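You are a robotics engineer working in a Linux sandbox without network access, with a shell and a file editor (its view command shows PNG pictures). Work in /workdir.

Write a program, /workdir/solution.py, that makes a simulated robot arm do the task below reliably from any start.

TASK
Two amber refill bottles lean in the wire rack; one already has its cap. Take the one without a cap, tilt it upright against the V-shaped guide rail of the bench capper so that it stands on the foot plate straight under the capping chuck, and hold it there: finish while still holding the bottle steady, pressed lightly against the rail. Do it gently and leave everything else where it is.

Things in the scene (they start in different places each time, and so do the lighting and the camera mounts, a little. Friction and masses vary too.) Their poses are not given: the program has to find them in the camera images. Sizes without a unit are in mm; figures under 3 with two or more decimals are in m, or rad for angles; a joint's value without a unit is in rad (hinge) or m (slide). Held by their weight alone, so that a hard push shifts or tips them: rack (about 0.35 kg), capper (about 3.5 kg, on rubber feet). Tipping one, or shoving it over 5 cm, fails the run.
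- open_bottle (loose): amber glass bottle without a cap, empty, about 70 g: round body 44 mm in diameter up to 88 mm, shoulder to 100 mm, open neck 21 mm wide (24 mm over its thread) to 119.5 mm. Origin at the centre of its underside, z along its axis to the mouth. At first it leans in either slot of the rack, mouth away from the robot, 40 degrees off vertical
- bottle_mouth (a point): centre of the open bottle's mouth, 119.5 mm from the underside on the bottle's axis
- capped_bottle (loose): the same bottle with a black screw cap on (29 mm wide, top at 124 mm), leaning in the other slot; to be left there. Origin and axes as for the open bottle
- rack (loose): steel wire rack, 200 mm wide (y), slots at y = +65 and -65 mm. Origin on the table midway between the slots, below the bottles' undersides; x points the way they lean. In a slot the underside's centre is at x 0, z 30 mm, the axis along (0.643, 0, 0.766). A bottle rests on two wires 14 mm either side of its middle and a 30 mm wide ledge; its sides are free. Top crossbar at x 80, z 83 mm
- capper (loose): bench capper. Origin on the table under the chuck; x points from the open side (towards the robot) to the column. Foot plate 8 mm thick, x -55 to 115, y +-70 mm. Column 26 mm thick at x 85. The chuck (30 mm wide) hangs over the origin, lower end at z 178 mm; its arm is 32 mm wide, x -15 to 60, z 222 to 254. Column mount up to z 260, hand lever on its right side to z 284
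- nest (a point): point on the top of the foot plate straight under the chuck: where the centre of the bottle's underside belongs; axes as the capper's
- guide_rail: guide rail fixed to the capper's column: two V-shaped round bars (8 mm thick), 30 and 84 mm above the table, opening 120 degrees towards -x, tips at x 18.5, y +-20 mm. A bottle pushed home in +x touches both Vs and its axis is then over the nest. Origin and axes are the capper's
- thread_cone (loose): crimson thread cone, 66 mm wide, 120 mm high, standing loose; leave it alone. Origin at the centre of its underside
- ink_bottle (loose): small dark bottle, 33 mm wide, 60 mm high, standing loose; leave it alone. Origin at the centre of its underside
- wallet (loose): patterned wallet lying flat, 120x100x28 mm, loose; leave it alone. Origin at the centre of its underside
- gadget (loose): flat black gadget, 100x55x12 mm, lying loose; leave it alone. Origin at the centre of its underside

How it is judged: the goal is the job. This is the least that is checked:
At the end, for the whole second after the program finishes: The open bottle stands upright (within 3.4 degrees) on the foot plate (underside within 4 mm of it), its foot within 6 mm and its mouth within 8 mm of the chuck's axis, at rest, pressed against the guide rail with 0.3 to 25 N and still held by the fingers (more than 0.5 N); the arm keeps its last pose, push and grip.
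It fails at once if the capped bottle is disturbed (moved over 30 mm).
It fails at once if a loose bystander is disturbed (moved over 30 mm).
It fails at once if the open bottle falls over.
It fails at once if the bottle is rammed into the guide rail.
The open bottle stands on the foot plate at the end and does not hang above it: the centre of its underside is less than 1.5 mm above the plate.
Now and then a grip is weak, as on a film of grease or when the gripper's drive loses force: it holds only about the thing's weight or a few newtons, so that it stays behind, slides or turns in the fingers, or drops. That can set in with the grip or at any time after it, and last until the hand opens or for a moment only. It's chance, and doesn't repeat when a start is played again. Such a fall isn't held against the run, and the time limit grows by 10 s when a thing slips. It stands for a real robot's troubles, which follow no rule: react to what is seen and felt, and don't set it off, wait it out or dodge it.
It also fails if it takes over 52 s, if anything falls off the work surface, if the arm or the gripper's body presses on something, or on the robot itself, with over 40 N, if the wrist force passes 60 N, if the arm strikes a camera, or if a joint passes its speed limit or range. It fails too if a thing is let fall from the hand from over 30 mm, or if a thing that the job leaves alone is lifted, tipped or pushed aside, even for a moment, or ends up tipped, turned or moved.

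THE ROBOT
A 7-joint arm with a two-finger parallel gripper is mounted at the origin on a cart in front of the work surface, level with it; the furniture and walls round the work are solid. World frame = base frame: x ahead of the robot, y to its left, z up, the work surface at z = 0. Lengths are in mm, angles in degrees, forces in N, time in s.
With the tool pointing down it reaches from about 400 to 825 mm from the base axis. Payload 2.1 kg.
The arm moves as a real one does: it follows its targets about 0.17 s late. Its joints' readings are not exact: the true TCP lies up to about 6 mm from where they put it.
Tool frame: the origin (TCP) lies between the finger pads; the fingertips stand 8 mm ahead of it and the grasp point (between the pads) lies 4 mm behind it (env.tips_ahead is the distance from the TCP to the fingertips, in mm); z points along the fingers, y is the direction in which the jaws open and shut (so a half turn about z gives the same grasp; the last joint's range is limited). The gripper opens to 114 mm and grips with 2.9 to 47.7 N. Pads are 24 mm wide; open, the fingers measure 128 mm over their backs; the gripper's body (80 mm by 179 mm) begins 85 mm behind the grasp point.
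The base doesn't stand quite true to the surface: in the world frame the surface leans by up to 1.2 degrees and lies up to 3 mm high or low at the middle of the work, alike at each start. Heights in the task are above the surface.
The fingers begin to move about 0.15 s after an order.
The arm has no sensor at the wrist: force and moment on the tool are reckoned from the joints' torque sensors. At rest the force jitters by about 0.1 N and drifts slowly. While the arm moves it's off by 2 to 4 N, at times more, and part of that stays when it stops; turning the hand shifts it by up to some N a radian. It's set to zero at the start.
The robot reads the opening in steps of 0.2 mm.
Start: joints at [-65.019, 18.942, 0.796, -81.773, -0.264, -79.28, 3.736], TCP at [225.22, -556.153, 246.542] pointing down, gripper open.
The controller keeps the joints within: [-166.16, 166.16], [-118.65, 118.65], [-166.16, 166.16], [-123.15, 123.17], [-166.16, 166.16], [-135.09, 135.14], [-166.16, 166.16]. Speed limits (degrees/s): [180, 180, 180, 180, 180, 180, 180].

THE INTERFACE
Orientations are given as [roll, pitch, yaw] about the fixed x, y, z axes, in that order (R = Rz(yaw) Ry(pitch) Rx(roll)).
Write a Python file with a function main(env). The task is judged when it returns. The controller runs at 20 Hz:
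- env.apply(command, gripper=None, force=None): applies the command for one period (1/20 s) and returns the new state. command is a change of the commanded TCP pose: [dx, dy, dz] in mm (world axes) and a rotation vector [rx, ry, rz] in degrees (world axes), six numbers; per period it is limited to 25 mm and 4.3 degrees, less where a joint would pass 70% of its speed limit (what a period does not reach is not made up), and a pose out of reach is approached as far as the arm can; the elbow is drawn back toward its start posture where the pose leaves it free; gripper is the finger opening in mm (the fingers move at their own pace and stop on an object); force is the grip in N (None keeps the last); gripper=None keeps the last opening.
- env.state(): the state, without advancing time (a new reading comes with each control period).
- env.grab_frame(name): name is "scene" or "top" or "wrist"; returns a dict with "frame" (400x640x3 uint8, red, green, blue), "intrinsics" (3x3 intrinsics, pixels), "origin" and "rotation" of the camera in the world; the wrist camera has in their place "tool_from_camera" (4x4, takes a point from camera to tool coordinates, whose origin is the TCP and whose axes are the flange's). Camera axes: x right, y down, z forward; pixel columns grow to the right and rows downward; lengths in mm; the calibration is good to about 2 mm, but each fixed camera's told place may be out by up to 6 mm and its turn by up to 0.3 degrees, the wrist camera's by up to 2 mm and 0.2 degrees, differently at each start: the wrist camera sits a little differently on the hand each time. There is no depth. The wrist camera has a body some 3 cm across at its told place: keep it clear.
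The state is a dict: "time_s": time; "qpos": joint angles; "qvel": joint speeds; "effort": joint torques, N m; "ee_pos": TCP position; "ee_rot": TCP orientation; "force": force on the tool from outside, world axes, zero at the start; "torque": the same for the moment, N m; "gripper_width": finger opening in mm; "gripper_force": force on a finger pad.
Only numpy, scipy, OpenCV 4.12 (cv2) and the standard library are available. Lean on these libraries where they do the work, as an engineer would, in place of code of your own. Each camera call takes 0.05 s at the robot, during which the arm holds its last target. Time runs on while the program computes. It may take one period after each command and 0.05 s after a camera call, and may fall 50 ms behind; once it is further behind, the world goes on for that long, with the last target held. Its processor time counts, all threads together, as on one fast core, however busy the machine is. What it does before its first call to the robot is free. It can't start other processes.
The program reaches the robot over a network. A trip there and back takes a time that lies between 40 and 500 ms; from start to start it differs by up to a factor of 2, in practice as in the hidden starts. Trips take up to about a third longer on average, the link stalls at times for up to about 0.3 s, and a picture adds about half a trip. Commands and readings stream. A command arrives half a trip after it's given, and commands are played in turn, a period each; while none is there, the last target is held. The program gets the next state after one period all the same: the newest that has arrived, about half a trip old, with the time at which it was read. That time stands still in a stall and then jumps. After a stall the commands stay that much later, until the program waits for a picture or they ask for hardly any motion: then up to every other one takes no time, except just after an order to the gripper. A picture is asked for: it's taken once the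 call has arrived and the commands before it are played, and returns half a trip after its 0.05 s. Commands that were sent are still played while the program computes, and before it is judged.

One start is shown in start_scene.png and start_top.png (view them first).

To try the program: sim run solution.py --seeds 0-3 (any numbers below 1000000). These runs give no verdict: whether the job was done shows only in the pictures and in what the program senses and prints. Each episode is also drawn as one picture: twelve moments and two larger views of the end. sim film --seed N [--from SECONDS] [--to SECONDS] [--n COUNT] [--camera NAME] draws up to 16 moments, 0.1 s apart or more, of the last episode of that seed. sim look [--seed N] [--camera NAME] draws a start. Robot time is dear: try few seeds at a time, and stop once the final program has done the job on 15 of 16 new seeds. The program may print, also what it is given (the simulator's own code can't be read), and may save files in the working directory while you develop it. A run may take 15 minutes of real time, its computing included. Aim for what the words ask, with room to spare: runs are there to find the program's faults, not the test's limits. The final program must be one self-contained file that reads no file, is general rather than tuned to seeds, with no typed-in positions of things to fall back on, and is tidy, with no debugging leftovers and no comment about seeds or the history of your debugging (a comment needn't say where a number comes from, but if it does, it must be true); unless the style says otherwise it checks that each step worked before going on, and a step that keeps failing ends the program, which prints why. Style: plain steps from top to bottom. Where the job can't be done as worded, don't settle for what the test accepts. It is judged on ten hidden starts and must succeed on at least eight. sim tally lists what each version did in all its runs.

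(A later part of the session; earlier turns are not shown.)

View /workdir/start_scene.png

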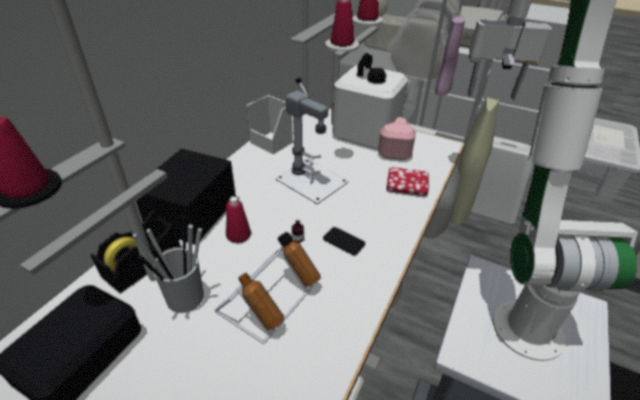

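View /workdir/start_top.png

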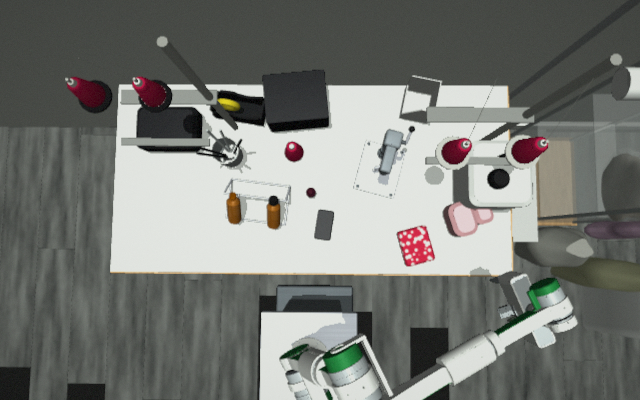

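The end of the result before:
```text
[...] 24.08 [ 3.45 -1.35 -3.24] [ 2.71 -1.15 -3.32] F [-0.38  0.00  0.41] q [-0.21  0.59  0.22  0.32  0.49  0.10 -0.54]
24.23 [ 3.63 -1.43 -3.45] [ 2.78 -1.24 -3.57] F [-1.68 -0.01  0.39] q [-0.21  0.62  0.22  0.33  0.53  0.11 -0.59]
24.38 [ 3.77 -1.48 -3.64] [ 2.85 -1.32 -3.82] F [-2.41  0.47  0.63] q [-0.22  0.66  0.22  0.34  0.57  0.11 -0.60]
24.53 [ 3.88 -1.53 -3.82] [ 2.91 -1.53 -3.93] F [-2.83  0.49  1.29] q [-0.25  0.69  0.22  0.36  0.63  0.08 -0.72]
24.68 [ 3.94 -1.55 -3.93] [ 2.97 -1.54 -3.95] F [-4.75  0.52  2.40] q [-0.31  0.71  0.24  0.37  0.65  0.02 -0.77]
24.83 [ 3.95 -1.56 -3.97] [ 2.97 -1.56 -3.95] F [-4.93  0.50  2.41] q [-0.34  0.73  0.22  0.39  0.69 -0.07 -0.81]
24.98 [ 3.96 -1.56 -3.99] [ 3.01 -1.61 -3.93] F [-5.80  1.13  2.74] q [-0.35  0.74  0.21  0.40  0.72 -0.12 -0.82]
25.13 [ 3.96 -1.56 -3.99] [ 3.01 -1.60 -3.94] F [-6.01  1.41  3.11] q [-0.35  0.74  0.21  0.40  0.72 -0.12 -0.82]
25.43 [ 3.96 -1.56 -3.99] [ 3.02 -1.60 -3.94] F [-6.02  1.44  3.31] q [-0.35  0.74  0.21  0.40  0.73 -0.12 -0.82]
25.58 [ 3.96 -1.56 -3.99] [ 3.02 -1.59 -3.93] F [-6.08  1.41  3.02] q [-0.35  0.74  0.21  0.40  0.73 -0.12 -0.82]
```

```bash
cd /workdir; python3 - <<'E'
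from dev.ed import Ed
s=open('solution.py').read()
a=s.index("    def press(");b=s.index("    def look(")
c=s.index("def seat_bottle(");d=s.index("def put_down(")
with Ed() as rep:
    rep(s[a:b],'''    def press(self, directions, pushes, zero, travel):
        """Creep along each direction until it meets its push; False if that takes too much travel.

        The hand never backs up: the play in the joints would make it hunt."""
        directions, start = np.array(directions), self.target[:3, 3]
        while np.max(directions @ (self.target[:3, 3] - start)) < travel:
            shortfall = 1 + directions @ (self.state["force"] - zero) / pushes
            if np.all(shortfall <= 0):
                return True
            speeds = np.where(shortfall > 0, CREEP_SPEED * np.clip(shortfall, 0.4, 1), 0)
            read_at = self.state["time_s"]
            self.step_to(shifted(self.target, PERIOD * speeds @ directions))
            self.wait_for(lambda state: state["time_s"] > read_at, 1.0)
        return False

''')
    rep(s[c:d],'''def seat_bottle(robot, world):
    """Ease the bottle onto the plate and into the rail, and check by eye and by force that it stays there."""
    directions = np.array([-world.capper[:3, 2], world.capper[:3, 0]])
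    zero = robot.mean_force(0.25)
    for extra in (0, 1.5, 3):
        if not robot.press(directions, np.array([PLATE_PUSH, RAIL_PUSH]) + extra, zero, 7):
            raise BadGrip("the plate and the rail are not both felt")
        robot.wait(0.5)
        bottle = check_grip_and_capper(robot, world)
        on_plate, on_rail = directions @ (zero - robot.mean_force(0.25))
        x, y, height = bottle.foot - PLATE_TOP * Z
        tilt = angle_between(bottle.axis, Z)
        summary = (f"foot at x {x:.1f}, y {y:.1f}, z {height:.1f} mm from the nest, tilt {tilt:.1f} degrees, "
                   f"{on_rail:.1f} N on the rail, {on_plate:.1f} N on the plate")
        if -1.2 < x < 2.5 and abs(y) < 2.5 and height < 0.8 and tilt < 2 and 3 < on_rail < 15 and on_plate > 1.5:
            print(f"Done, holding the bottle against the rail: {summary}.")
            return
    raise BadGrip(f"the bottle does not seat: {summary}")


''')
    rep("PLATE_PUSH = 3.0\nRAIL_PUSH = 5.0\n","CREEP_SPEED = 1.6\nPLATE_PUSH = 2.5\nRAIL_PUSH = 4.0\n")
E
cat > dev/rec.py <<'E'


_main = main
def main(env):
    import pickle, time, traceback
    np.set_printoptions(precision=2, suppress=True)
    log, frames, saved = [], [], [49]
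    def save():
        name = "data/r_%d.pkl" % (int(frames[0][2]["origin"][0] * 1000) % 100000)
        print("log", round(env.state()["time_s"], 1), name, [round(f[3]["time_s"], 1) for f in frames])
        pickle.dump((log, frames), open(name, "wb"))
    class Proxy:
        tips_ahead = env.tips_ahead
        def state(self): return env.state()
        def apply(self, c, **k):
            k = _fault(env.state(), log, k) if "_fault" in globals() else k
            s = env.apply(c, **k); log.append((np.array(c), k, s))
            if s["time_s"] > saved[0]: saved[0] += 10; save()
            return s
        def grab_frame(self, n):
            f = env.grab_frame(n); frames.append((len(log), n, f, env.state())); return f
    try:
        _main(Proxy())
    except Exception:
        print(traceback.format_exc())
    finally:
        save()
E
cat solution.py dev/rec.py > dev/try.py; time sim run dev/try.py --seeds 4-7
```

```text
seed 4: ran (27.12 s, 0.08 s of it while the program computed)
  peaks (forces smoothed over 0.04 s; joint_speed as a share of its limit): {'wrist_N': 15.03, 'joint_speed': 0.39}
  printed:
    Done, holding the bottle against the rail: foot at x 0.2, y -0.0, z -1.5 mm from the nest, tilt 0.2 degrees, 9.3 N on the rail, 9.1 N on the plate.
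    log 25.8 data/r_18385.pkl [0.1, 0.2, 4.2, 8.2, 10.1, 11.5, 12.9, 13.7, 15.1, 18.6, 20.3, 21.8, 25.5]
seed 5: ran (23.97 s, 0.19 s of it while the program computed)
  peaks (forces smoothed over 0.04 s; joint_speed as a share of its limit): {'wrist_N': 17.0, 'joint_speed': 0.5}
  printed:
    Done, holding the bottle against the rail: foot at x 0.2, y -0.2, z -0.2 mm from the nest, tilt 0.3 degrees, 8.5 N on the rail, 12.0 N on the plate.
    log 22.6 data/r_92738.pkl [0.1, 0.2, 4.2, 8.3, 9.9, 10.7, 12.2, 15.4, 17.1, 18.6, 22.4]
seed 6: ran (24.19 s, 0.1 s of it while the program computed)
  peaks (forces smoothed over 0.04 s; joint_speed as a share of its limit): {'wrist_N': 6.81, 'joint_speed': 0.45}
  printed:
    Done, holding the bottle against the rail: foot at x 0.6, y 0.1, z -0.9 mm from the nest, tilt 0.3 degrees, 5.2 N on the rail, 4.9 N on the plate.
    log 22.8 data/r_516.pkl [0.1, 0.3, 4.1, 8.0, 9.7, 10.5, 11.9, 15.0, 16.7, 18.4, 22.6]
seed 7: ran (26.55 s, 0.05 s of it while the program computed)
  peaks (forces smoothed over 0.04 s; joint_speed as a share of its limit): {'wrist_N': 7.1, 'joint_speed': 0.68}
  printed:
    Done, holding the bottle against the rail: foot at x 0.2, y -0.3, z -0.2 mm from the nest, tilt 0.3 degrees, 6.1 N on the rail, 3.0 N on the plate.
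    log 25.2 data/r_17515.pkl [0.1, 0.3, 4.2, 8.8, 10.5, 11.3, 13.3, 17.1, 18.8, 20.3, 24.9]
seed 4 drawn, picture: /workdir/pics/film_12_4.png
seed 5 drawn, picture: /workdir/pics/film_12_5.png
seed 6 drawn, picture: /workdir/pics/film_12_6.png
seed 7 drawn, picture: /workdir/pics/film_12_7.png
4 run

real	2m52.623s
user	0m0.074s
sys	0m0.035s
```

```bash
cd /workdir; python3 -m dev.jt data/r_18385.pkl 21.7 26 3;python3 -m dev.jt data/r_92738.pkl 18.5 26 3;python3 -m dev.jt data/r_18385.pkl 8.1 13.2 3;python3 -m dev.jt data/r_17515.pkl 20.2 26 3
```

```text
[ -25.01   21.96   -2.54 -112.91   66.35  -21.22  -88.08]
21.82 [ 0.00  0.00  0.00] [ 0.00  0.00  0.00] F [ 0.00  0.00  0.00] q [ 0.00  0.00  0.00  0.00  0.00  0.00  0.00]
21.97 [ 0.00  0.00  0.00] [ 0.03 -0.05 -0.07] F [ 0.08 -0.04  0.19] q [-0.05  0.00  0.06 -0.00 -0.05  0.02  0.04]
22.12 [ 0.15 -0.07 -0.16] [ 0.13 -0.11 -0.11] F [ 0.26  0.21 -0.11] q [-0.13  0.00  0.15  0.00 -0.10  0.05  0.08]
22.27 [ 0.37 -0.16 -0.40] [ 0.27 -0.19 -0.16] F [ 0.44  0.28 -0.10] q [-0.22  0.00  0.27  0.00 -0.15  0.09  0.11]
22.42 [ 0.58 -0.26 -0.63] [ 0.46 -0.29 -0.21] F [ 0.26  0.51 -0.05] q [-0.33  0.00  0.40  0.00 -0.19  0.14  0.12]
22.57 [ 0.80 -0.36 -0.87] [ 0.67 -0.37 -0.23] F [ 0.20  0.33 -0.21] q [-0.44  0.00  0.54  0.00 -0.22  0.18  0.12]
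22.72 [ 1.02 -0.46 -1.11] [ 0.88 -0.47 -0.25] F [ 0.18  0.14 -0.20] q [-0.55  0.00  0.67  0.00 -0.25  0.23  0.13]
22.87 [ 1.23 -0.56 -1.35] [ 1.10 -0.57 -0.26] F [ 0.28  0.26 -0.43] q [-0.67  0.00  0.81  0.00 -0.28  0.28  0.13]
23.02 [ 1.45 -0.65 -1.59] [ 1.23 -0.62 -0.69] F [ 0.51  0.11 -0.30] q [-0.78  0.04  0.94  0.00 -0.31  0.33  0.14]
23.17 [ 1.67 -0.75 -1.83] [ 1.33 -0.66 -1.24] F [ 0.20 -0.24 -0.15] q [-0.89  0.08  1.07  0.00 -0.33  0.38  0.14]
23.32 [ 1.89 -0.85 -2.05] [ 1.44 -0.70 -1.68] F [ 0.18 -0.44  0.51] q [-1.00  0.12  1.21  0.00 -0.36  0.42  0.14]
23.47 [ 2.11 -0.95 -2.27] [ 1.58 -0.76 -2.02] F [-0.03 -0.70  0.32] q [-1.11  0.15  1.34  0.00 -0.40  0.47  0.15]
23.62 [ 2.33 -1.05 -2.48] [ 1.71 -0.83 -2.32] F [ 0.29 -0.73 -0.26] q [-1.21  0.17  1.47  0.00 -0.43  0.52  0.16]
23.77 [ 2.55 -1.15 -2.72] [ 1.87 -0.88 -2.60] F [-0.00 -0.94  0.04] q [-1.32  0.19  1.60  0.00 -0.47  0.57  0.17]
23.92 [ 2.77 -1.25 -2.96] [ 2.01 -0.95 -2.90] F [-0.26 -0.78  0.18] q [-1.43  0.22  1.73  0.00 -0.50  0.61  0.18]
24.07 [ 2.98 -1.34 -3.18] [ 2.16 -1.00 -3.21] F [-0.20 -0.82  0.31] q [-1.53  0.24  1.86  0.00 -0.53  0.66  0.19]
24.22 [ 3.20 -1.44 -3.41] [ 2.31 -1.05 -3.50] F [-0.47 -1.08  0.23] q [-1.64  0.27  1.99  0.00 -0.56  0.71  0.20]
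24.37 [ 3.42 -1.54 -3.63] [ 2.42 -1.15 -3.80] F [-0.60 -0.48  0.13] q [-1.75  0.29  2.12  0.00 -0.60  0.75  0.20]
24.52 [ 3.62 -1.63 -3.87] [ 2.52 -1.30 -4.08] F [-0.74 -0.41  0.09] q [-1.86  0.31  2.24  0.00 -0.63  0.80  0.21]
24.67 [ 3.79 -1.71 -4.05] [ 2.68 -1.47 -4.09] F [-2.09 -0.15  1.75] q [-1.97  0.32  2.36  0.01 -0.67  0.82  0.21]
24.82 [ 3.89 -1.75 -4.08] [ 2.80 -1.52 -4.13] F [-4.03  0.58  3.51] q [-2.08  0.32  2.47  0.01 -0.72  0.83  0.21]
24.97 [ 3.92 -1.76 -4.08] [ 2.86 -1.53 -4.15] F [-5.70  1.04  4.72] q [-2.16  0.32  2.57  0.01 -0.77  0.83  0.24]
25.12 [ 3.92 -1.76 -4.08] [ 2.87 -1.56 -4.17] F [-6.38  1.66  5.78] q [-2.24  0.32  2.65  0.01 -0.83  0.83  0.28]
25.27 [ 3.92 -1.76 -4.08] [ 2.89 -1.56 -4.19] F [-7.22  2.01  6.97] q [-2.32  0.31  2.74  0.01 -0.89  0.83  0.32]
25.56 [ 3.92 -1.76 -4.08] [ 2.92 -1.58 -4.24] F [-8.76  2.46  8.69] q [-2.46  0.31  2.88  0.01 -0.99  0.82  0.37]
25.71 [ 3.92 -1.76 -4.08] [ 2.93 -1.59 -4.24] F [-8.87  2.77  9.22] q [-2.50  0.31  2.92  0.01 -1.02  0.82  0.39]
[ -22.21   22.28   -4.26 -113.10   69.73  -21.75  -91.36]
18.73 [ 0.00  0.00  0.00] [ 0.00 -0.00 -0.01] F [ 0.21 -0.10 -0.06] q [-0.01  0.00  0.01  0.00 -0.01  0.00  0.01]
18.88 [ 0.00  0.00  0.00] [ 0.05  0.08 -0.06] F [ 0.06 -0.22  0.04] q [-0.06 -0.00  0.08  0.00 -0.05 -0.00  0.04]
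19.02 [ 0.23 -0.08 -0.23] [ 0.14  0.19 -0.13] F [ 0.15 -0.19  0.10] q [-0.14 -0.00  0.18  0.00 -0.10  0.01  0.08]
19.18 [ 0.46 -0.16 -0.46] [ 0.30 -0.02 -0.20] F [-0.10  0.08  0.32] q [-0.24  0.00  0.29  0.00 -0.14  0.07  0.09]
19.32 [ 0.66 -0.23 -0.67] [ 0.49 -0.12 -0.23] F [ 0.06  0.32  0.12] q [-0.34 -0.00  0.42  0.00 -0.17  0.12  0.09]
19.48 [ 0.88 -0.31 -0.90] [ 0.69 -0.21 -0.27] F [ 0.50 -0.20  0.32] q [-0.45 -0.00  0.55  0.00 -0.19  0.17  0.09]
19.62 [ 1.11 -0.39 -1.11] [ 0.90 -0.28 -0.31] F [ 0.58  0.04  0.25] q [-0.55  0.00  0.67  0.00 -0.21  0.22  0.09]
19.77 [ 1.34 -0.47 -1.30] [ 1.08 -0.36 -0.36] F [ 1.09 -0.01  0.71] q [-0.66 -0.00  0.80 -0.00 -0.24  0.27  0.09]
19.93 [ 1.57 -0.54 -1.49] [ 1.18 -0.39 -0.83] F [ 0.77 -0.32  0.51] q [-0.76  0.04  0.92  0.00 -0.27  0.31  0.11]
20.07 [ 1.80 -0.62 -1.68] [ 1.26 -0.39 -1.32] F [ 0.37 -0.29  0.31] q [-0.86  0.08  1.05  0.00 -0.30  0.36  0.12]
20.23 [ 2.03 -0.70 -1.88] [ 1.38 -0.40 -1.71] F [ 0.85 -0.06  0.53] q [-0.95  0.11  1.17  0.00 -0.33  0.40  0.13]
20.38 [ 2.25 -0.78 -2.08] [ 1.50 -0.44 -2.05] F [ 0.41  0.09  0.42] q [-1.06  0.13  1.30  0.00 -0.36  0.45  0.14]
20.52 [ 2.48 -0.86 -2.28] [ 1.63 -0.49 -2.33] F [ 0.92 -0.11  0.15] q [-1.16  0.15  1.42  0.00 -0.39  0.49  0.14]
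20.68 [ 2.71 -0.94 -2.50] [ 1.76 -0.52 -2.62] F [ 0.94 -0.39  0.14] q [-1.26  0.17  1.54  0.00 -0.42  0.54  0.15]
20.82 [ 2.94 -1.02 -2.70] [ 2.00 -0.59 -2.82] F [ 0.60 -0.51  0.29] q [-1.36  0.20  1.67  0.01 -0.45  0.58  0.16]
20.98 [ 3.17 -1.10 -2.89] [ 2.50 -0.80 -2.79] F [ 0.39 -0.51  0.57] q [-1.46  0.22  1.79  0.05 -0.48  0.63  0.16]
21.12 [ 3.39 -1.18 -3.07] [ 2.75 -0.97 -2.87] F [ 0.22 -0.77  1.27] q [-1.56  0.23  1.91  0.07 -0.51  0.67  0.17]
21.27 [ 3.62 -1.26 -3.17] [ 2.85 -1.04 -2.92] F [-0.50 -0.96  2.61] q [-1.67  0.24  2.01  0.08 -0.56  0.65  0.17]
21.43 [ 3.82 -1.32 -3.16] [ 2.90 -1.06 -2.94] F [-1.41 -0.84  3.69] q [-1.77  0.25  2.10  0.09 -0.61  0.61  0.20]
21.57 [ 3.98 -1.38 -3.16] [ 2.93 -1.10 -2.94] F [-2.22 -0.25  4.48] q [-1.85  0.26  2.16  0.11 -0.67  0.56  0.25]
21.73 [ 4.08 -1.41 -3.16] [ 3.00 -1.12 -3.00] F [-4.46  0.68  6.61] q [-1.91  0.25  2.25  0.11 -0.75  0.60  0.31]
21.88 [ 4.08 -1.41 -3.16] [ 3.01 -1.17 -3.02] F [-5.10  1.22  7.63] q [-1.98  0.25  2.33  0.11 -0.81  0.60  0.36]
22.02 [ 4.08 -1.41 -3.16] [ 3.03 -1.18 -3.04] F [-5.87  1.58  8.87] q [-2.06  0.24  2.41  0.11 -0.87  0.60  0.39]
22.18 [ 4.08 -1.41 -3.16] [ 3.05 -1.20 -3.05] F [-6.69  2.08  9.81] q [-2.14  0.24  2.49  0.11 -0.92  0.60  0.42]
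22.47 [ 4.08 -1.41 -3.16] [ 3.07 -1.24 -3.10] F [-7.74  2.77 11.71] q [-2.27  0.24  2.61  0.11 -1.01  0.59  0.47]
22.62 [ 4.08 -1.41 -3.16] [ 3.09 -1.25 -3.10] F [-8.56  2.99 12.40] q [-2.31  0.23  2.66  0.11 -1.04  0.59  0.47]
[ 22.19  19.80   8.13 -98.48  -3.10 -61.94  20.87]
8.35 [ 0.23 -0.23 -2.01] [-0.02 -0.04 -0.00] F [-0.18  0.04 -0.11] q [ 0.13  0.02 -0.16  0.03  0.05 -0.01 -0.05]
8.50 [  1.16  -1.18 -10.23] [-0.17 -0.42 -1.11] F [-0.67 -0.07  0.42] q [ 0.43  0.15 -0.53  0.05  0.12  0.03 -0.17]
8.65 [  2.51  -2.55 -22.06] [ 1.58 -0.20 -5.71] F [-0.87 -2.28  1.62] q [ 0.84  0.63 -1.02  0.05  0.09  0.56 -0.32]
8.80 [  3.87  -3.94 -34.09] [  3.54  -0.97 -15.96] F [-1.06 -1.62  2.35] q [ 1.30  1.45 -1.53 -0.30 -0.22  1.73 -0.47]
8.95 [  5.15  -5.24 -45.32] [  3.97  -2.93 -28.45] F [-0.96 -1.79  2.46] q [ 1.75  2.41 -2.05 -0.78 -0.59  2.87 -0.61]
9.10 [  5.83  -5.93 -51.33] [  4.78  -4.54 -40.24] F [-0.67 -1.25  2.81] q [ 2.19  3.37 -2.55 -1.18 -0.94  3.99 -0.74]
9.25 [  5.92  -6.03 -52.14] [  5.40  -5.63 -48.42] F [-1.11 -1.06  2.27] q [ 2.57  4.06 -3.00 -1.41 -1.13  4.77 -0.87]
9.40 [  5.92  -6.03 -52.14] [  5.88  -6.13 -51.30] F [-1.63 -1.20  2.14] q [ 2.90  4.35 -3.39 -1.44 -1.14  5.07 -1.00]
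9.55 [  5.92  -6.03 -52.14] [  5.62  -6.42 -52.09] F [-1.09 -1.42  2.68] q [ 3.17  4.44 -3.75 -1.44 -1.01  5.14 -1.14]
9.70 [  5.92  -6.03 -52.14] [  5.10  -6.63 -52.57] F [-0.61 -1.71  2.39] q [ 3.43  4.49 -4.08 -1.44 -0.84  5.15 -1.27]
9.85 [  5.92  -6.03 -52.14] [  4.57  -6.87 -52.98] F [-0.20 -1.95  1.89] q [ 3.67  4.54 -4.38 -1.44 -0.69  5.16 -1.39]
10.14 [  5.96  -6.00 -52.12] [  5.31  -6.43 -52.46] F [-0.73 -1.40  1.54] q [ 4.08  4.62 -4.90 -1.26 -0.43  5.16 -1.59]
10.29 [  6.26  -5.79 -51.93] [  5.63  -6.26 -52.24] F [-1.52 -1.48  1.84] q [ 4.18  4.64 -5.03 -1.20 -0.37  5.16 -1.65]
10.44 [  6.75  -5.44 -51.63] [  5.98  -6.05 -52.03] F [-1.81 -1.80  1.78] q [ 4.34  4.67 -5.23 -1.13 -0.27  5.17 -1.73]
10.59 [  7.25  -5.08 -51.33] [  6.44  -5.72 -51.73] F [-1.81 -1.39  1.91] q [ 4.52  4.71 -5.46 -1.04 -0.15  5.18 -1.82]
10.74 [  7.74  -4.73 -51.03] [  6.95  -5.36 -51.42] F [-2.12 -1.33  1.14] q [ 4.70  4.75 -5.68 -0.94 -0.04  5.19 -1.91]
10.89 [  8.04  -4.52 -50.85] [  7.42  -5.01 -51.14] F [-2.12 -0.98  1.65] q [ 4.87  4.79 -5.90 -0.85  0.07  5.20 -1.99]
11.04 [  8.07  -4.50 -50.83] [  7.81  -4.73 -50.89] F [-1.98 -1.02  1.26] q [ 5.03  4.82 -6.10 -0.77  0.18  5.21 -2.07]
11.19 [  8.07  -4.50 -50.83] [  7.93  -4.62 -50.80] F [-1.81 -1.01  1.33] q [ 5.19  4.85 -6.30 -0.72  0.28  5.21 -2.15]
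11.34 [  8.07  -4.50 -50.83] [  7.97  -4.62 -50.79] F [-2.07 -0.93  1.54] q [ 5.33  4.88 -6.48 -0.69  0.37  5.21 -2.22]
11.62 [  7.91  -4.58 -50.94] [  7.98  -4.61 -50.78] F [-1.95 -0.86  1.44] q [ 5.52  4.92 -6.73 -0.64  0.49  5.21 -2.32]
11.78 [  7.54  -4.78 -51.21] [  7.89  -4.65 -50.85] F [-1.72 -0.81  1.23] q [ 5.61  4.94 -6.84 -0.63  0.55  5.21 -2.37]
11.93 [  7.14  -4.98 -51.50] [  7.66  -4.79 -51.06] F [-1.48 -0.98  1.71] q [ 5.73  4.97 -6.99 -0.63  0.63  5.22 -2.44]
12.07 [  6.74  -5.19 -51.79] [  7.41  -4.92 -51.27] F [-1.13 -0.79  1.51] q [ 5.84  5.00 -7.14 -0.63  0.71  5.21 -2.50]
12.22 [  6.43  -5.36 -52.02] [  7.16  -5.03 -51.48] F [-0.87 -0.46  1.16] q [ 5.95  5.02 -7.28 -0.63  0.78  5.21 -2.57]
12.38 [  6.35  -5.40 -52.08] [  6.93  -5.17 -51.67] F [-0.72 -0.38  1.68] q [ 6.05  5.05 -7.42 -0.63  0.85  5.21 -2.63]
12.53 [  6.35  -5.40 -52.08] [  6.62  -5.32 -51.85] F [-0.32 -0.25  1.43] q [ 6.15  5.07 -7.55 -0.63  0.92  5.20 -2.68]
12.68 [  6.35  -5.40 -52.08] [  6.36  -5.45 -51.99] F [-0.50 -0.08  1.57] q [ 6.25  5.09 -7.67 -0.63  0.98  5.19 -2.73]
12.96 [  6.35  -5.40 -52.08] [  6.05  -5.63 -52.20] F [-0.81 -0.49  1.57] q [ 6.39  5.12 -7.85 -0.63  1.07  5.18 -2.80]
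13.11 [  6.35  -5.40 -52.08] [  5.96  -5.70 -52.27] F [-0.73 -0.49  1.60] q [ 6.44  5.13 -7.91 -0.63  1.10  5.18 -2.83]
[ -16.83   19.86   -8.41 -117.02   73.41  -22.91  -95.54]
20.41 [ 0.00  0.00  0.00] [-0.01  0.01 -0.02] F [-0.06 -0.14 -0.01] q [-0.00  0.00  0.00 -0.00  0.00 -0.00  0.00]
20.56 [ 0.00  0.00  0.00] [-0.02 -0.01 -0.05] F [-0.10 -0.04  0.27] q [-0.00  0.00 -0.00 -0.00  0.00 -0.00 -0.00]
20.71 [ 0.24 -0.00 -0.23] [-0.01  0.04 -0.07] F [-0.33 -0.13  0.20] q [ 0.00  0.01  0.00  0.00  0.00 -0.00  0.00]
20.86 [ 0.47 -0.01 -0.47] [ 0.05  0.16 -0.28] F [ 0.25  0.16  0.37] q [ 0.00  0.03  0.02  0.00  0.03  0.01 -0.03]
21.01 [ 0.71 -0.01 -0.69] [ 0.40  0.06 -0.38] F [-0.13  0.40  0.42] q [-0.02  0.07  0.04  0.03  0.07  0.02 -0.07]
21.16 [ 0.93 -0.02 -0.91] [ 0.61  0.02 -0.61] F [-0.60 -0.04  0.61] q [-0.03  0.11  0.06  0.05  0.11  0.04 -0.11]
21.31 [ 1.15 -0.02 -1.09] [ 0.83  0.01 -0.83] F [-0.47 -0.02  0.42] q [-0.05  0.14  0.08  0.07  0.16  0.05 -0.15]
21.46 [ 1.36 -0.02 -1.30] [ 1.04  0.01 -1.04] F [-0.42 -0.13  0.71] q [-0.06  0.18  0.11  0.09  0.20  0.06 -0.19]
21.61 [ 1.58 -0.03 -1.49] [ 1.25  0.00 -1.24] F [-0.16 -0.02  0.45] q [-0.07  0.22  0.13  0.11  0.24  0.08 -0.22]
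21.76 [ 1.81 -0.03 -1.71] [ 1.46  0.02 -1.45] F [-0.32  0.16  0.34] q [-0.08  0.25  0.15  0.13  0.27  0.09 -0.26]
21.91 [ 2.04 -0.04 -1.92] [ 1.69  0.03 -1.66] F [ 0.20  0.19  0.11] q [-0.09  0.29  0.17  0.15  0.32  0.10 -0.30]
22.06 [ 2.28 -0.04 -2.16] [ 1.90 -0.03 -1.87] F [ 0.34  0.10  0.04] q [-0.11  0.33  0.19  0.17  0.36  0.12 -0.33]
22.21 [ 2.52 -0.05 -2.39] [ 2.06 -0.12 -2.13] F [-0.11  0.19 -0.08] q [-0.12  0.37  0.21  0.18  0.40  0.13 -0.38]
22.36 [ 2.76 -0.05 -2.63] [ 2.22 -0.22 -2.41] F [-0.09 -0.11  0.05] q [-0.14  0.41  0.23  0.20  0.44  0.15 -0.42]
22.51 [ 2.99 -0.05 -2.85] [ 2.33 -0.30 -2.72] F [-0.64 -0.05  0.44] q [-0.16  0.45  0.24  0.21  0.48  0.17 -0.47]
22.65 [ 3.19 -0.06 -3.06] [ 2.42 -0.28 -3.04] F [-0.90  0.49  0.49] q [-0.18  0.49  0.26  0.22  0.52  0.18 -0.51]
22.81 [ 3.38 -0.06 -3.26] [ 2.47 -0.29 -3.40] F [-1.33  0.16  0.36] q [-0.19  0.53  0.28  0.23  0.56  0.19 -0.55]
22.96 [ 3.53 -0.06 -3.46] [ 2.54 -0.29 -3.69] F [-2.26 -0.04  0.76] q [-0.21  0.56  0.30  0.23  0.59  0.20 -0.61]
23.11 [ 3.63 -0.07 -3.60] [ 2.60 -0.27 -3.87] F [-3.62  0.25  1.77] q [-0.22  0.59  0.31  0.24  0.64  0.19 -0.65]
23.26 [ 3.66 -0.07 -3.70] [ 2.62 -0.32 -3.87] F [-4.24  0.40  2.07] q [-0.23  0.61  0.28  0.25  0.68  0.13 -0.70]
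23.41 [ 3.66 -0.07 -3.80] [ 2.65 -0.33 -3.85] F [-4.62  0.53  1.77] q [-0.23  0.63  0.24  0.28  0.71  0.04 -0.73]
23.56 [ 3.66 -0.07 -3.89] [ 2.64 -0.33 -3.86] F [-4.81  0.53  1.75] q [-0.24  0.64  0.22  0.28  0.74 -0.01 -0.77]
23.71 [ 3.66 -0.07 -3.99] [ 2.64 -0.35 -3.85] F [-4.49  0.65  1.73] q [-0.25  0.65  0.21  0.29  0.77 -0.04 -0.80]
23.86 [ 3.66 -0.07 -4.09] [ 2.64 -0.34 -3.86] F [-4.47  0.72  1.68] q [-0.26  0.66  0.21  0.29  0.80 -0.07 -0.84]
24.01 [ 3.66 -0.07 -4.18] [ 2.65 -0.32 -3.86] F [-5.06  0.65  1.97] q [-0.27  0.66  0.21  0.29  0.82 -0.08 -0.87]
24.16 [ 3.66 -0.07 -4.28] [ 2.65 -0.35 -3.88] F [-5.33  1.12  2.38] q [-0.28  0.66  0.21  0.29  0.85 -0.09 -0.90]
24.31 [ 3.66 -0.07 -4.34] [ 2.67 -0.36 -3.87] F [-5.72  1.02  2.83] q [-0.28  0.67  0.21  0.29  0.87 -0.10 -0.93]
24.46 [ 3.66 -0.07 -4.34] [ 2.68 -0.34 -3.88] F [-6.02  1.07  2.95] q [-0.29  0.67  0.21  0.29  0.89 -0.10 -0.96]
24.61 [ 3.66 -0.07 -4.34] [ 2.69 -0.35 -3.87] F [-6.21  0.99  3.12] q [-0.29  0.67  0.21  0.29  0.90 -0.11 -0.97]
24.76 [ 3.66 -0.07 -4.34] [ 2.69 -0.37 -3.87] F [-6.20  1.28  3.12] q [-0.29  0.67  0.21  0.29  0.90 -0.10 -0.97]
25.07 [ 3.66 -0.07 -4.34] [ 2.68 -0.36 -3.89] F [-6.19  1.10  3.00] q [-0.29  0.67  0.21  0.29  0.90 -0.11 -0.97]
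```

```bash
cd /workdir; python3 - <<'E'
from dev.ed import Ed
with Ed() as rep:
    rep('''        robot.wait(0.5)
        bottle = check_grip_and_capper(robot, world)
        on_plate, on_rail = directions @ (zero - robot.mean_force(0.25))
''','''        robot.hold_still(0.6)
        bottle = check_grip_and_capper(robot, world)
        on_plate, on_rail = directions @ (zero - robot.state["force"])
''')
    rep('''    def look(self, camera):''','''    def hold_still(self, seconds):
        """Pass time in camera calls: every command, even an empty one, moves the elbow and alters a push."""
        until = self.state["time_s"] + seconds
        while self.state["time_s"] < until:
            self.env.grab_frame("wrist")
            self.state = self.env.state()

    def look(self, camera):''')
    rep("[1.5, 1.2, 2.0]","[2.0, 1.5, 2.5]")
E
mk(){ cat solution.py dev/rec.py > dev/$1.py; cat >> dev/$1.py <<E

_F = {}
def _fault(s, log, k):
    if "t0" not in _F and $2:
        _F["t0"] = len(log); print("FAULT", s["time_s"], s["ee_pos"]); return dict(gripper=$3, force=GRIP)
    if "t0" in _F and len(log) == _F["t0"] + $4: return dict(gripper=10, force=GRIP)
    return k
E
}
mk f_drop 's["gripper_force"] > 10 and s["ee_pos"][1] < 90 and s["ee_pos"][2] > 110' 52 8
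mk f_slide 's["gripper_force"] > 10 and s["ee_pos"][1] < -150 and s["ee_pos"][2] < 95' 44.3 2
mk f_stay 's["gripper_force"] > 10 and log[-1][0][2] > 0.05' 46 12
sim run dev/f_drop.py --seeds 8; sim run dev/f_slide.py --seeds 9; sim run dev/f_stay.py --seeds 10
```

```text
seed 8: ran (21.04 s, 0.07 s of it while the program computed)
  peaks (forces smoothed over 0.04 s; joint_speed as a share of its limit): {'wrist_N': 1.09, 'joint_speed': 0.41}
  printed:
    FAULT 13.8083 [500.73  85.72 135.27]
    Attempt 1, at 15.7 s: the fingers are not on the bottle's body.
    Stopped: the bottle lies where the hand cannot get at it.
    log 19.7 data/r_91628.pkl [0.1, 0.2, 4.5, 8.8, 10.3, 11.2, 12.6, 15.7, 16.5, 19.2, 19.6]
seed 8 drawn, picture: /workdir/pics/film_13_8.png
1 run
seed 9: ran (57.23 s, 2.13 s of it while the program computed)
  peaks (forces smoothed over 0.04 s; joint_speed as a share of its limit): {'wrist_N': 1.33, 'joint_speed': 0.43}
  printed:
    Attempt 1, at 15.2 s: the bottle has moved in the fingers.
    Attempt 2, at 22.7 s: the bottle is not where it was expected.
    Attempt 3, at 31.5 s: the bottle is not where it was expected.
    Attempt 4, at 40.5 s: the bottle is not where it was expected.
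    log 49.0 data/r_90346.pkl [0.1, 0.2, 4.1, 8.1, 9.6, 10.4, 11.8, 15.2, 15.5, 16.1, 16.3, 18.8, 19.2, 22.7, 24.4, 24.5, 27.5, 27.9, 31.5, 33.2, 33.3, 36.5, 37.0, 40.5, 42.2, 42.3, 45.5, 46.0]
    Attempt 5, at 49.7 s: the bottle is not where it was expected.
    Stopped: no grip was good in 5 attempts.
    log 55.9 data/r_90346.pkl [0.1, 0.2, 4.1, 8.1, 9.6, 10.4, 11.8, 15.2, 15.5, 16.1, 16.3, 18.8, 19.2, 22.7, 24.4, 24.5, 27.5, 27.9, 31.5, 33.2, 33.3, 36.5, 37.0, 40.5, 42.2, 42.3, 45.5, 46.0, 49.7, 51.3, 51.4, 55.2, 55.6]
seed 9 drawn, picture: /workdir/pics/film_14_9.png
1 run
seed 10: ran (32.14 s, 0.05 s of it while the program computed)
  peaks (forces smoothed over 0.04 s; joint_speed as a share of its limit): {'wrist_N': 5.87, 'joint_speed': 0.55}
  printed:
    FAULT 10.5 [483.76  94.65  61.25]
    Attempt 1, at 11.8 s: the bottle has moved in the fingers.
    Done, holding the bottle against the rail: foot at x 0.3, y 0.3, z -0.9 mm from the nest, tilt 0.0 degrees, 6.4 N on the rail, 3.7 N on the plate.
    log 30.8 data/r_5342.pkl [0.1, 0.2, 4.2, 8.0, 9.6, 10.4, 11.8, 12.0, 16.5, 18.0, 18.8, 20.2, 23.4, 25.1, 26.6, 30.1, 30.3, 30.4, 30.6, 30.7, 30.8]
seed 10 drawn, picture: /workdir/pics/film_15_10.png
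1 run
```

View /workdir/pics/film_14_9.png

View /workdir/pics/film_13_8.png

```bash
cd /workdir; python3 -m dev.trace data/r_90346.pkl 11.7 16.5 2|cut -c1-100; sim film --seed 9 --from 12.4 --to 16.2 --n 16; cat > dev/fr.py <<'E'
from dev.u import *
import sys
log,fr=pickle.load(open(sys.argv[1],'rb'))
im=[]
for i in map(int,sys.argv[2:]):
    a=fr[i][2]['frame'][:,:,::-1].copy();cv2.putText(a,f"{i} {fr[i][1]} {fr[i][3]['time_s']:.1f}",(5,20),0,.6,(0,255,255),2);im.append(a)
if len(im)%2: im.append(im[0]*0)
cv2.imwrite('m.png',np.vstack([np.hstack(im[i:i+2]) for i in range(0,len(im),2)]))
E
python3 -m dev.fr data/r_90346.pkl 6 7 9 10 12 13
```

View /workdir/m.png

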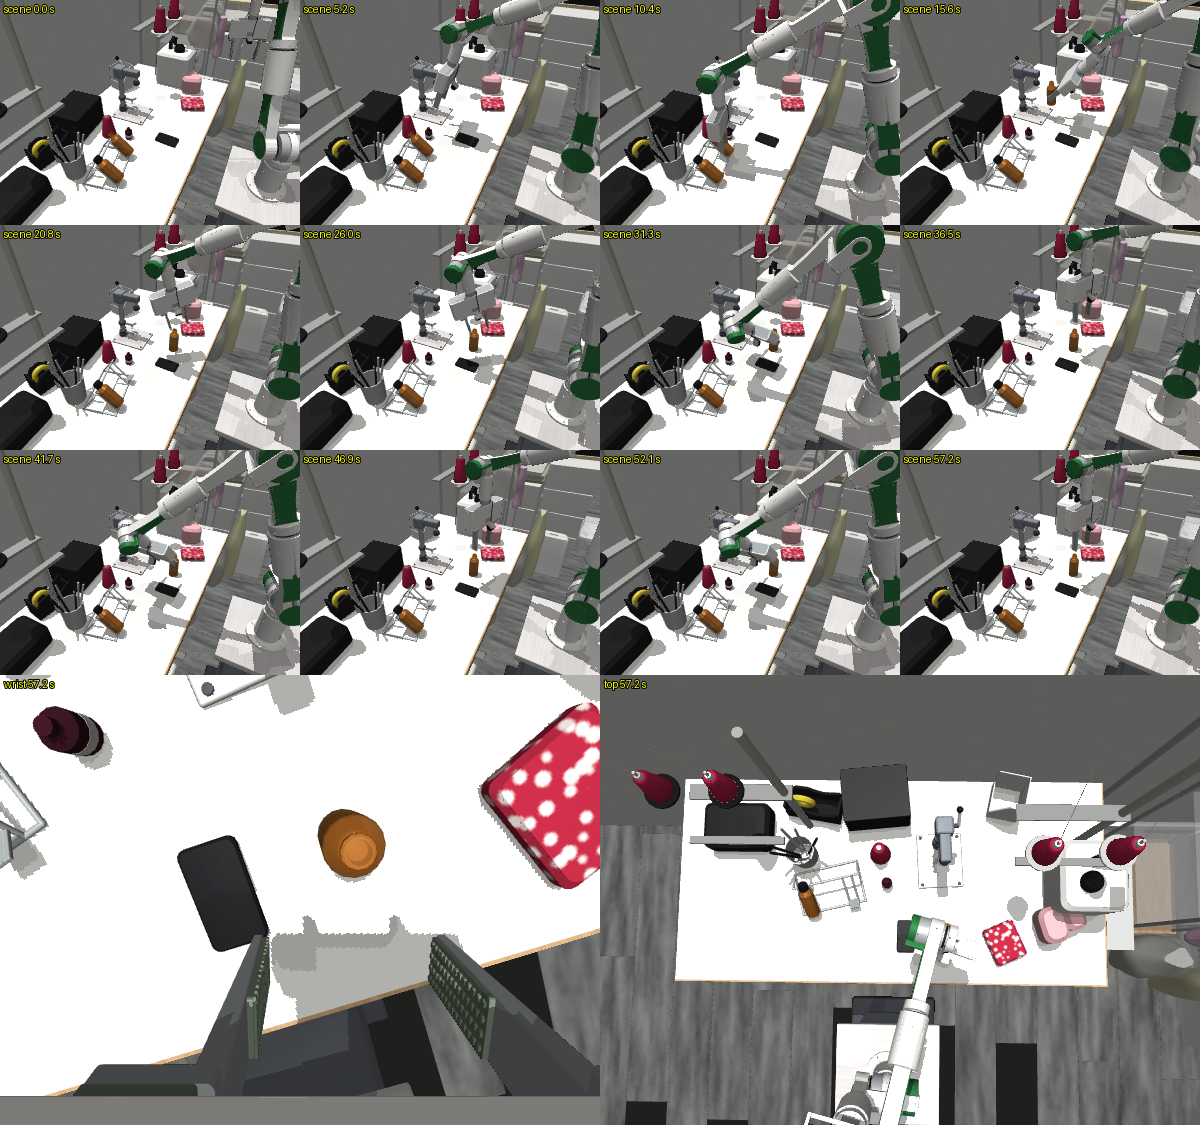

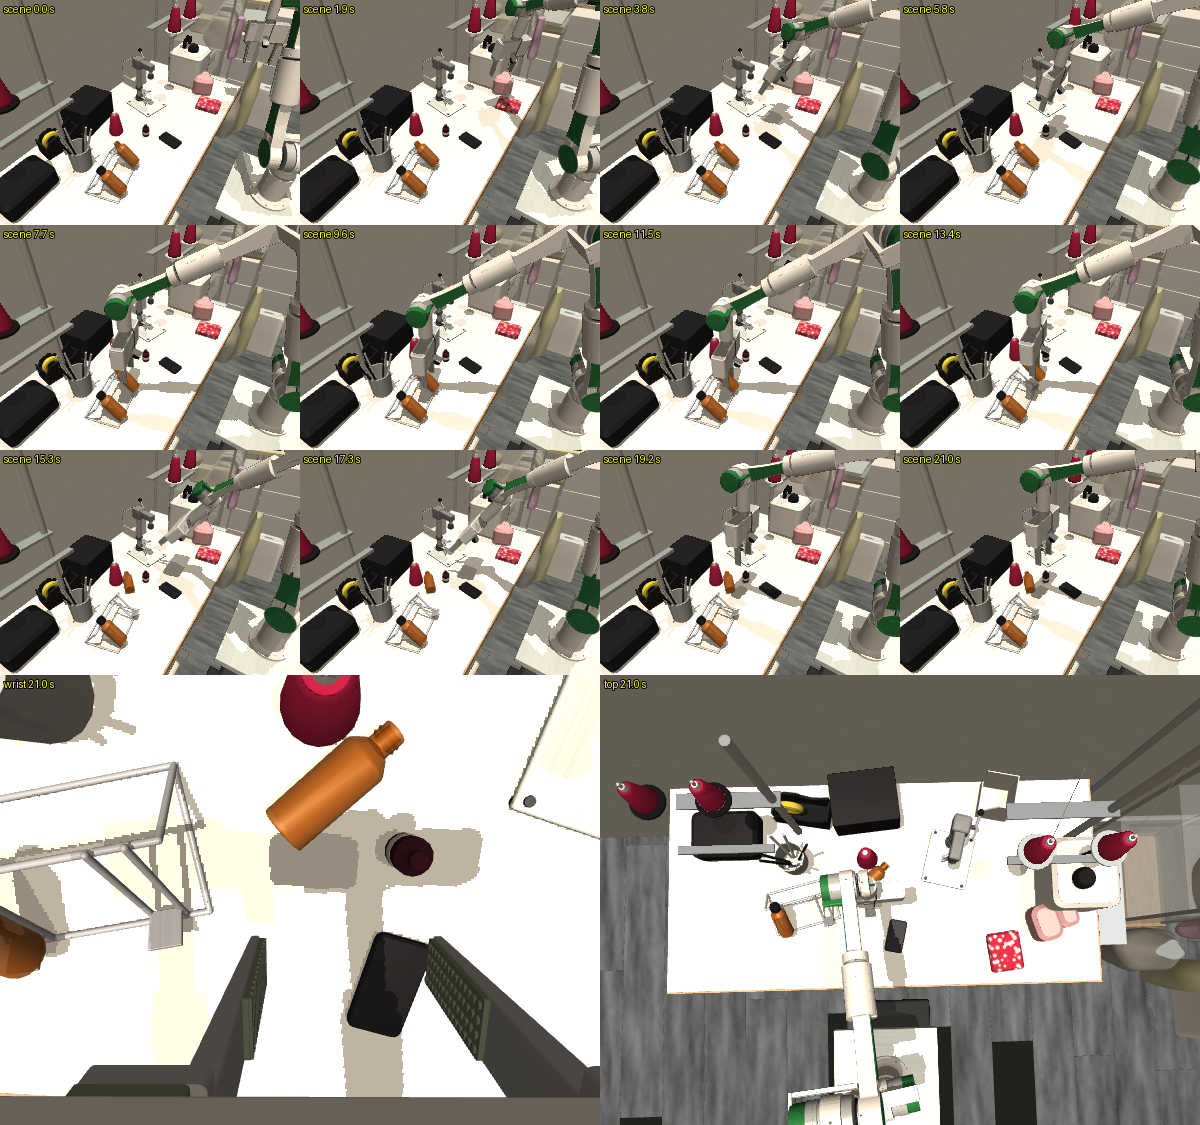

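```text
11.85 [0.  0.  0.2] [0. 0. 0.] F [-2.5  3.4 -2.7] w 43.7 18.0  
11.95 [-0.2 -0.1  2. ] [-0.  -0.   0.1] F [-2.3  3.2 -2.8] w 43.7 18.0  
12.05 [-1.8 -0.5  6.6] [-0.2 -0.1  0.4] F [-2.4  3.2 -3.1] w 43.7 18.0  
12.15 [-5.7 -1.9 14.1] [-1.  -0.3  2.5] F [-1.9  4.3 -2.6] w 43.7 18.0  
12.25 [-11.1  -5.3  23.4] [-2.6 -0.8  7.7] F [-1.   4.4 -3.6] w 43.7 18.0  
12.35 [-16.3 -12.   33.4] [-4.6 -2.  16.3] F [-1.6  4.5 -2.3] w 43.7 18.0  
12.45 [-20.5 -22.2  43.2] [-9.4 -5.3 25.6] F [-2.1  4.5 -2.5] w 43.7 18.0  
12.55 [-23.8 -34.8  51.7] [-15.2 -10.4  34.7] F [-0.8  3.9 -2.8] w 43.7 18.0  
12.65 [-25.5 -48.7  57.3] [-19.6 -20.5  43.7] F [-2.6  4.5 -1.7] w 43.7 18.0  
12.75 [-24.4 -63.7  59.3] [-22.6 -33.9  51.4] F [-2.5  4.7 -2.6] w 43.7 18.0  
12.85 [-20.  -79.5  58.8] [-25.2 -48.   56.6] F [-1.9  4.7 -2.5] w 43.7 18.0  
12.95 [-13.8 -95.7  57.2] [-25.  -62.9  58.6] F [-3.2  5.2 -0.7] w 43.7 18.0  
13.05 [  -7.5 -111.8   55.6] [-21.1 -78.2  58.4] F [-2.4  4.7 -1.1] w 43.7 18.0  
13.15 [  -1.6 -129.    54.8] [-15.7 -93.9  57.1] F [-2.8  4.4 -1.1] w 43.7 18.0  
13.25 [   3.7 -148.6   55. ] [  -9.9 -110.5   55.6] F [-2.5  3.9 -2.2] w 43.7 18.0  
13.35 [   7.8 -170.9   56.1] [  -4.6 -130.4   54.6] F [-4.4  2.4 -1.6] w 43.7 18.0  
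13.45 [  10.4 -194.7   57.7] [   0.6 -149.5   54.8] F [-2.1  5.1 -1.8] w 43.7 18.0  
13.55 [  11.7 -217.5   59.5] [   4.8 -171.1   55.8] F [-3.1  4.9 -0.8] w 43.7 18.0  
13.65 [  11.8 -237.1   61. ] [   7.6 -193.8   57.4] F [-2.2  4.2 -1.2] w 43.7 18.0  
13.75 [  11.2 -252.8   62.1] [   9.  -215.6   59.1] F [-3.2  3.6 -1.1] w 43.7 18.0  
13.85 [  10.2 -264.3   62.9] [   9.1 -235.2   60.5] F [-2.4  4.  -1.1] w 43.7 18.0  
13.95 [   9.2 -271.7   63.4] [   8.2 -251.9   61.7] F [-3.1  3.8  0.4] w 43.7 18.0  
14.05 [   8.7 -275.    63.6] [   6.7 -264.9   62.6] F [-2.4  4.1 -1.2] w 43.7 18.0  
14.15 [   8.6 -275.8   63.6] [   6.  -272.6   63.1] F [-2.8  4.2 -0.1] w 43.7 18.0  
14.25 [   8.6 -275.8   63.6] [   6.6 -275.8   63.5] F [-3.   4.6 -1. ] w 43.7 18.0  
14.35 [   8.6 -275.8   63.6] [   7.7 -275.3   63.5] F [-2.7  3.9 -2. ] w 43.7 18.0  
14.45 [   8.6 -275.8   63.6] [   8.9 -272.9   63.6] F [-2.7  2.1 -0.7] w 43.7 18.0  
14.55 [   8.6 -275.8   63.6] [   9.  -273.6   63.7] F [-2.7  3.4 -0.4] w 43.7 18.0  
14.65 [   8.6 -275.8   63.6] [   8.6 -275.7   63.7] F [-2.7  2.8 -0.7] w 43.7 18.0  
14.75 [   8.6 -275.8   63.6] [   8.7 -275.4   63.8] F [-2.9  3.1 -0.3] w 43.7 18.0  
14.85 [   8.6 -275.8   63.6] [   8.7 -275.3   63.7] F [-3.3  3.3 -0.4] w 43.7 18.0  
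14.95 [   8.6 -275.8   63.6] [   8.6 -275.9   63.7] F [-3.5  3.   0. ] w 43.5 18.0  
15.05 [   8.6 -275.8   63.6] [   8.5 -275.9   63.7] F [-3.1  3.7  0.1] w 43.5 18.0  
15.63 [   8.6 -275.8   63.6] [   8.4 -276.3   63.8] F [-2.7  3.7 -0.4] w 43.5 18.0  {'gripper': 74.0
15.73 [   8.6 -275.8   63.6] [   8.4 -276.1   63.8] F [-2.4  3.9 -0.3] w 43.5 18.0  
15.83 [   8.6 -275.8   63.6] [   8.7 -276.1   64. ] F [-2.2  3.9  1.3] w 47.1 0.0  
15.93 [   8.6 -275.8   63.6] [   8.6 -276.    63.9] F [-2.3  4.   0.5] w 59.2 0.0  
16.03 [   8.6 -275.8   63.6] [   8.6 -276.    63.8] F [-2.9  3.6  0.5] w 71.0 0.0  
16.36 [   8.4 -275.3   63.8] [   8.7 -275.9   63.9] F [-3.4  3.6  0.8] w 74.1 0.0  
16.46 [   7.7 -273.4   64.3] [   8.6 -275.8   63.8] F [-3.3  4.   0.5] w 74.1 0.0  
picture: /workdir/pics/part_0_9.png
```

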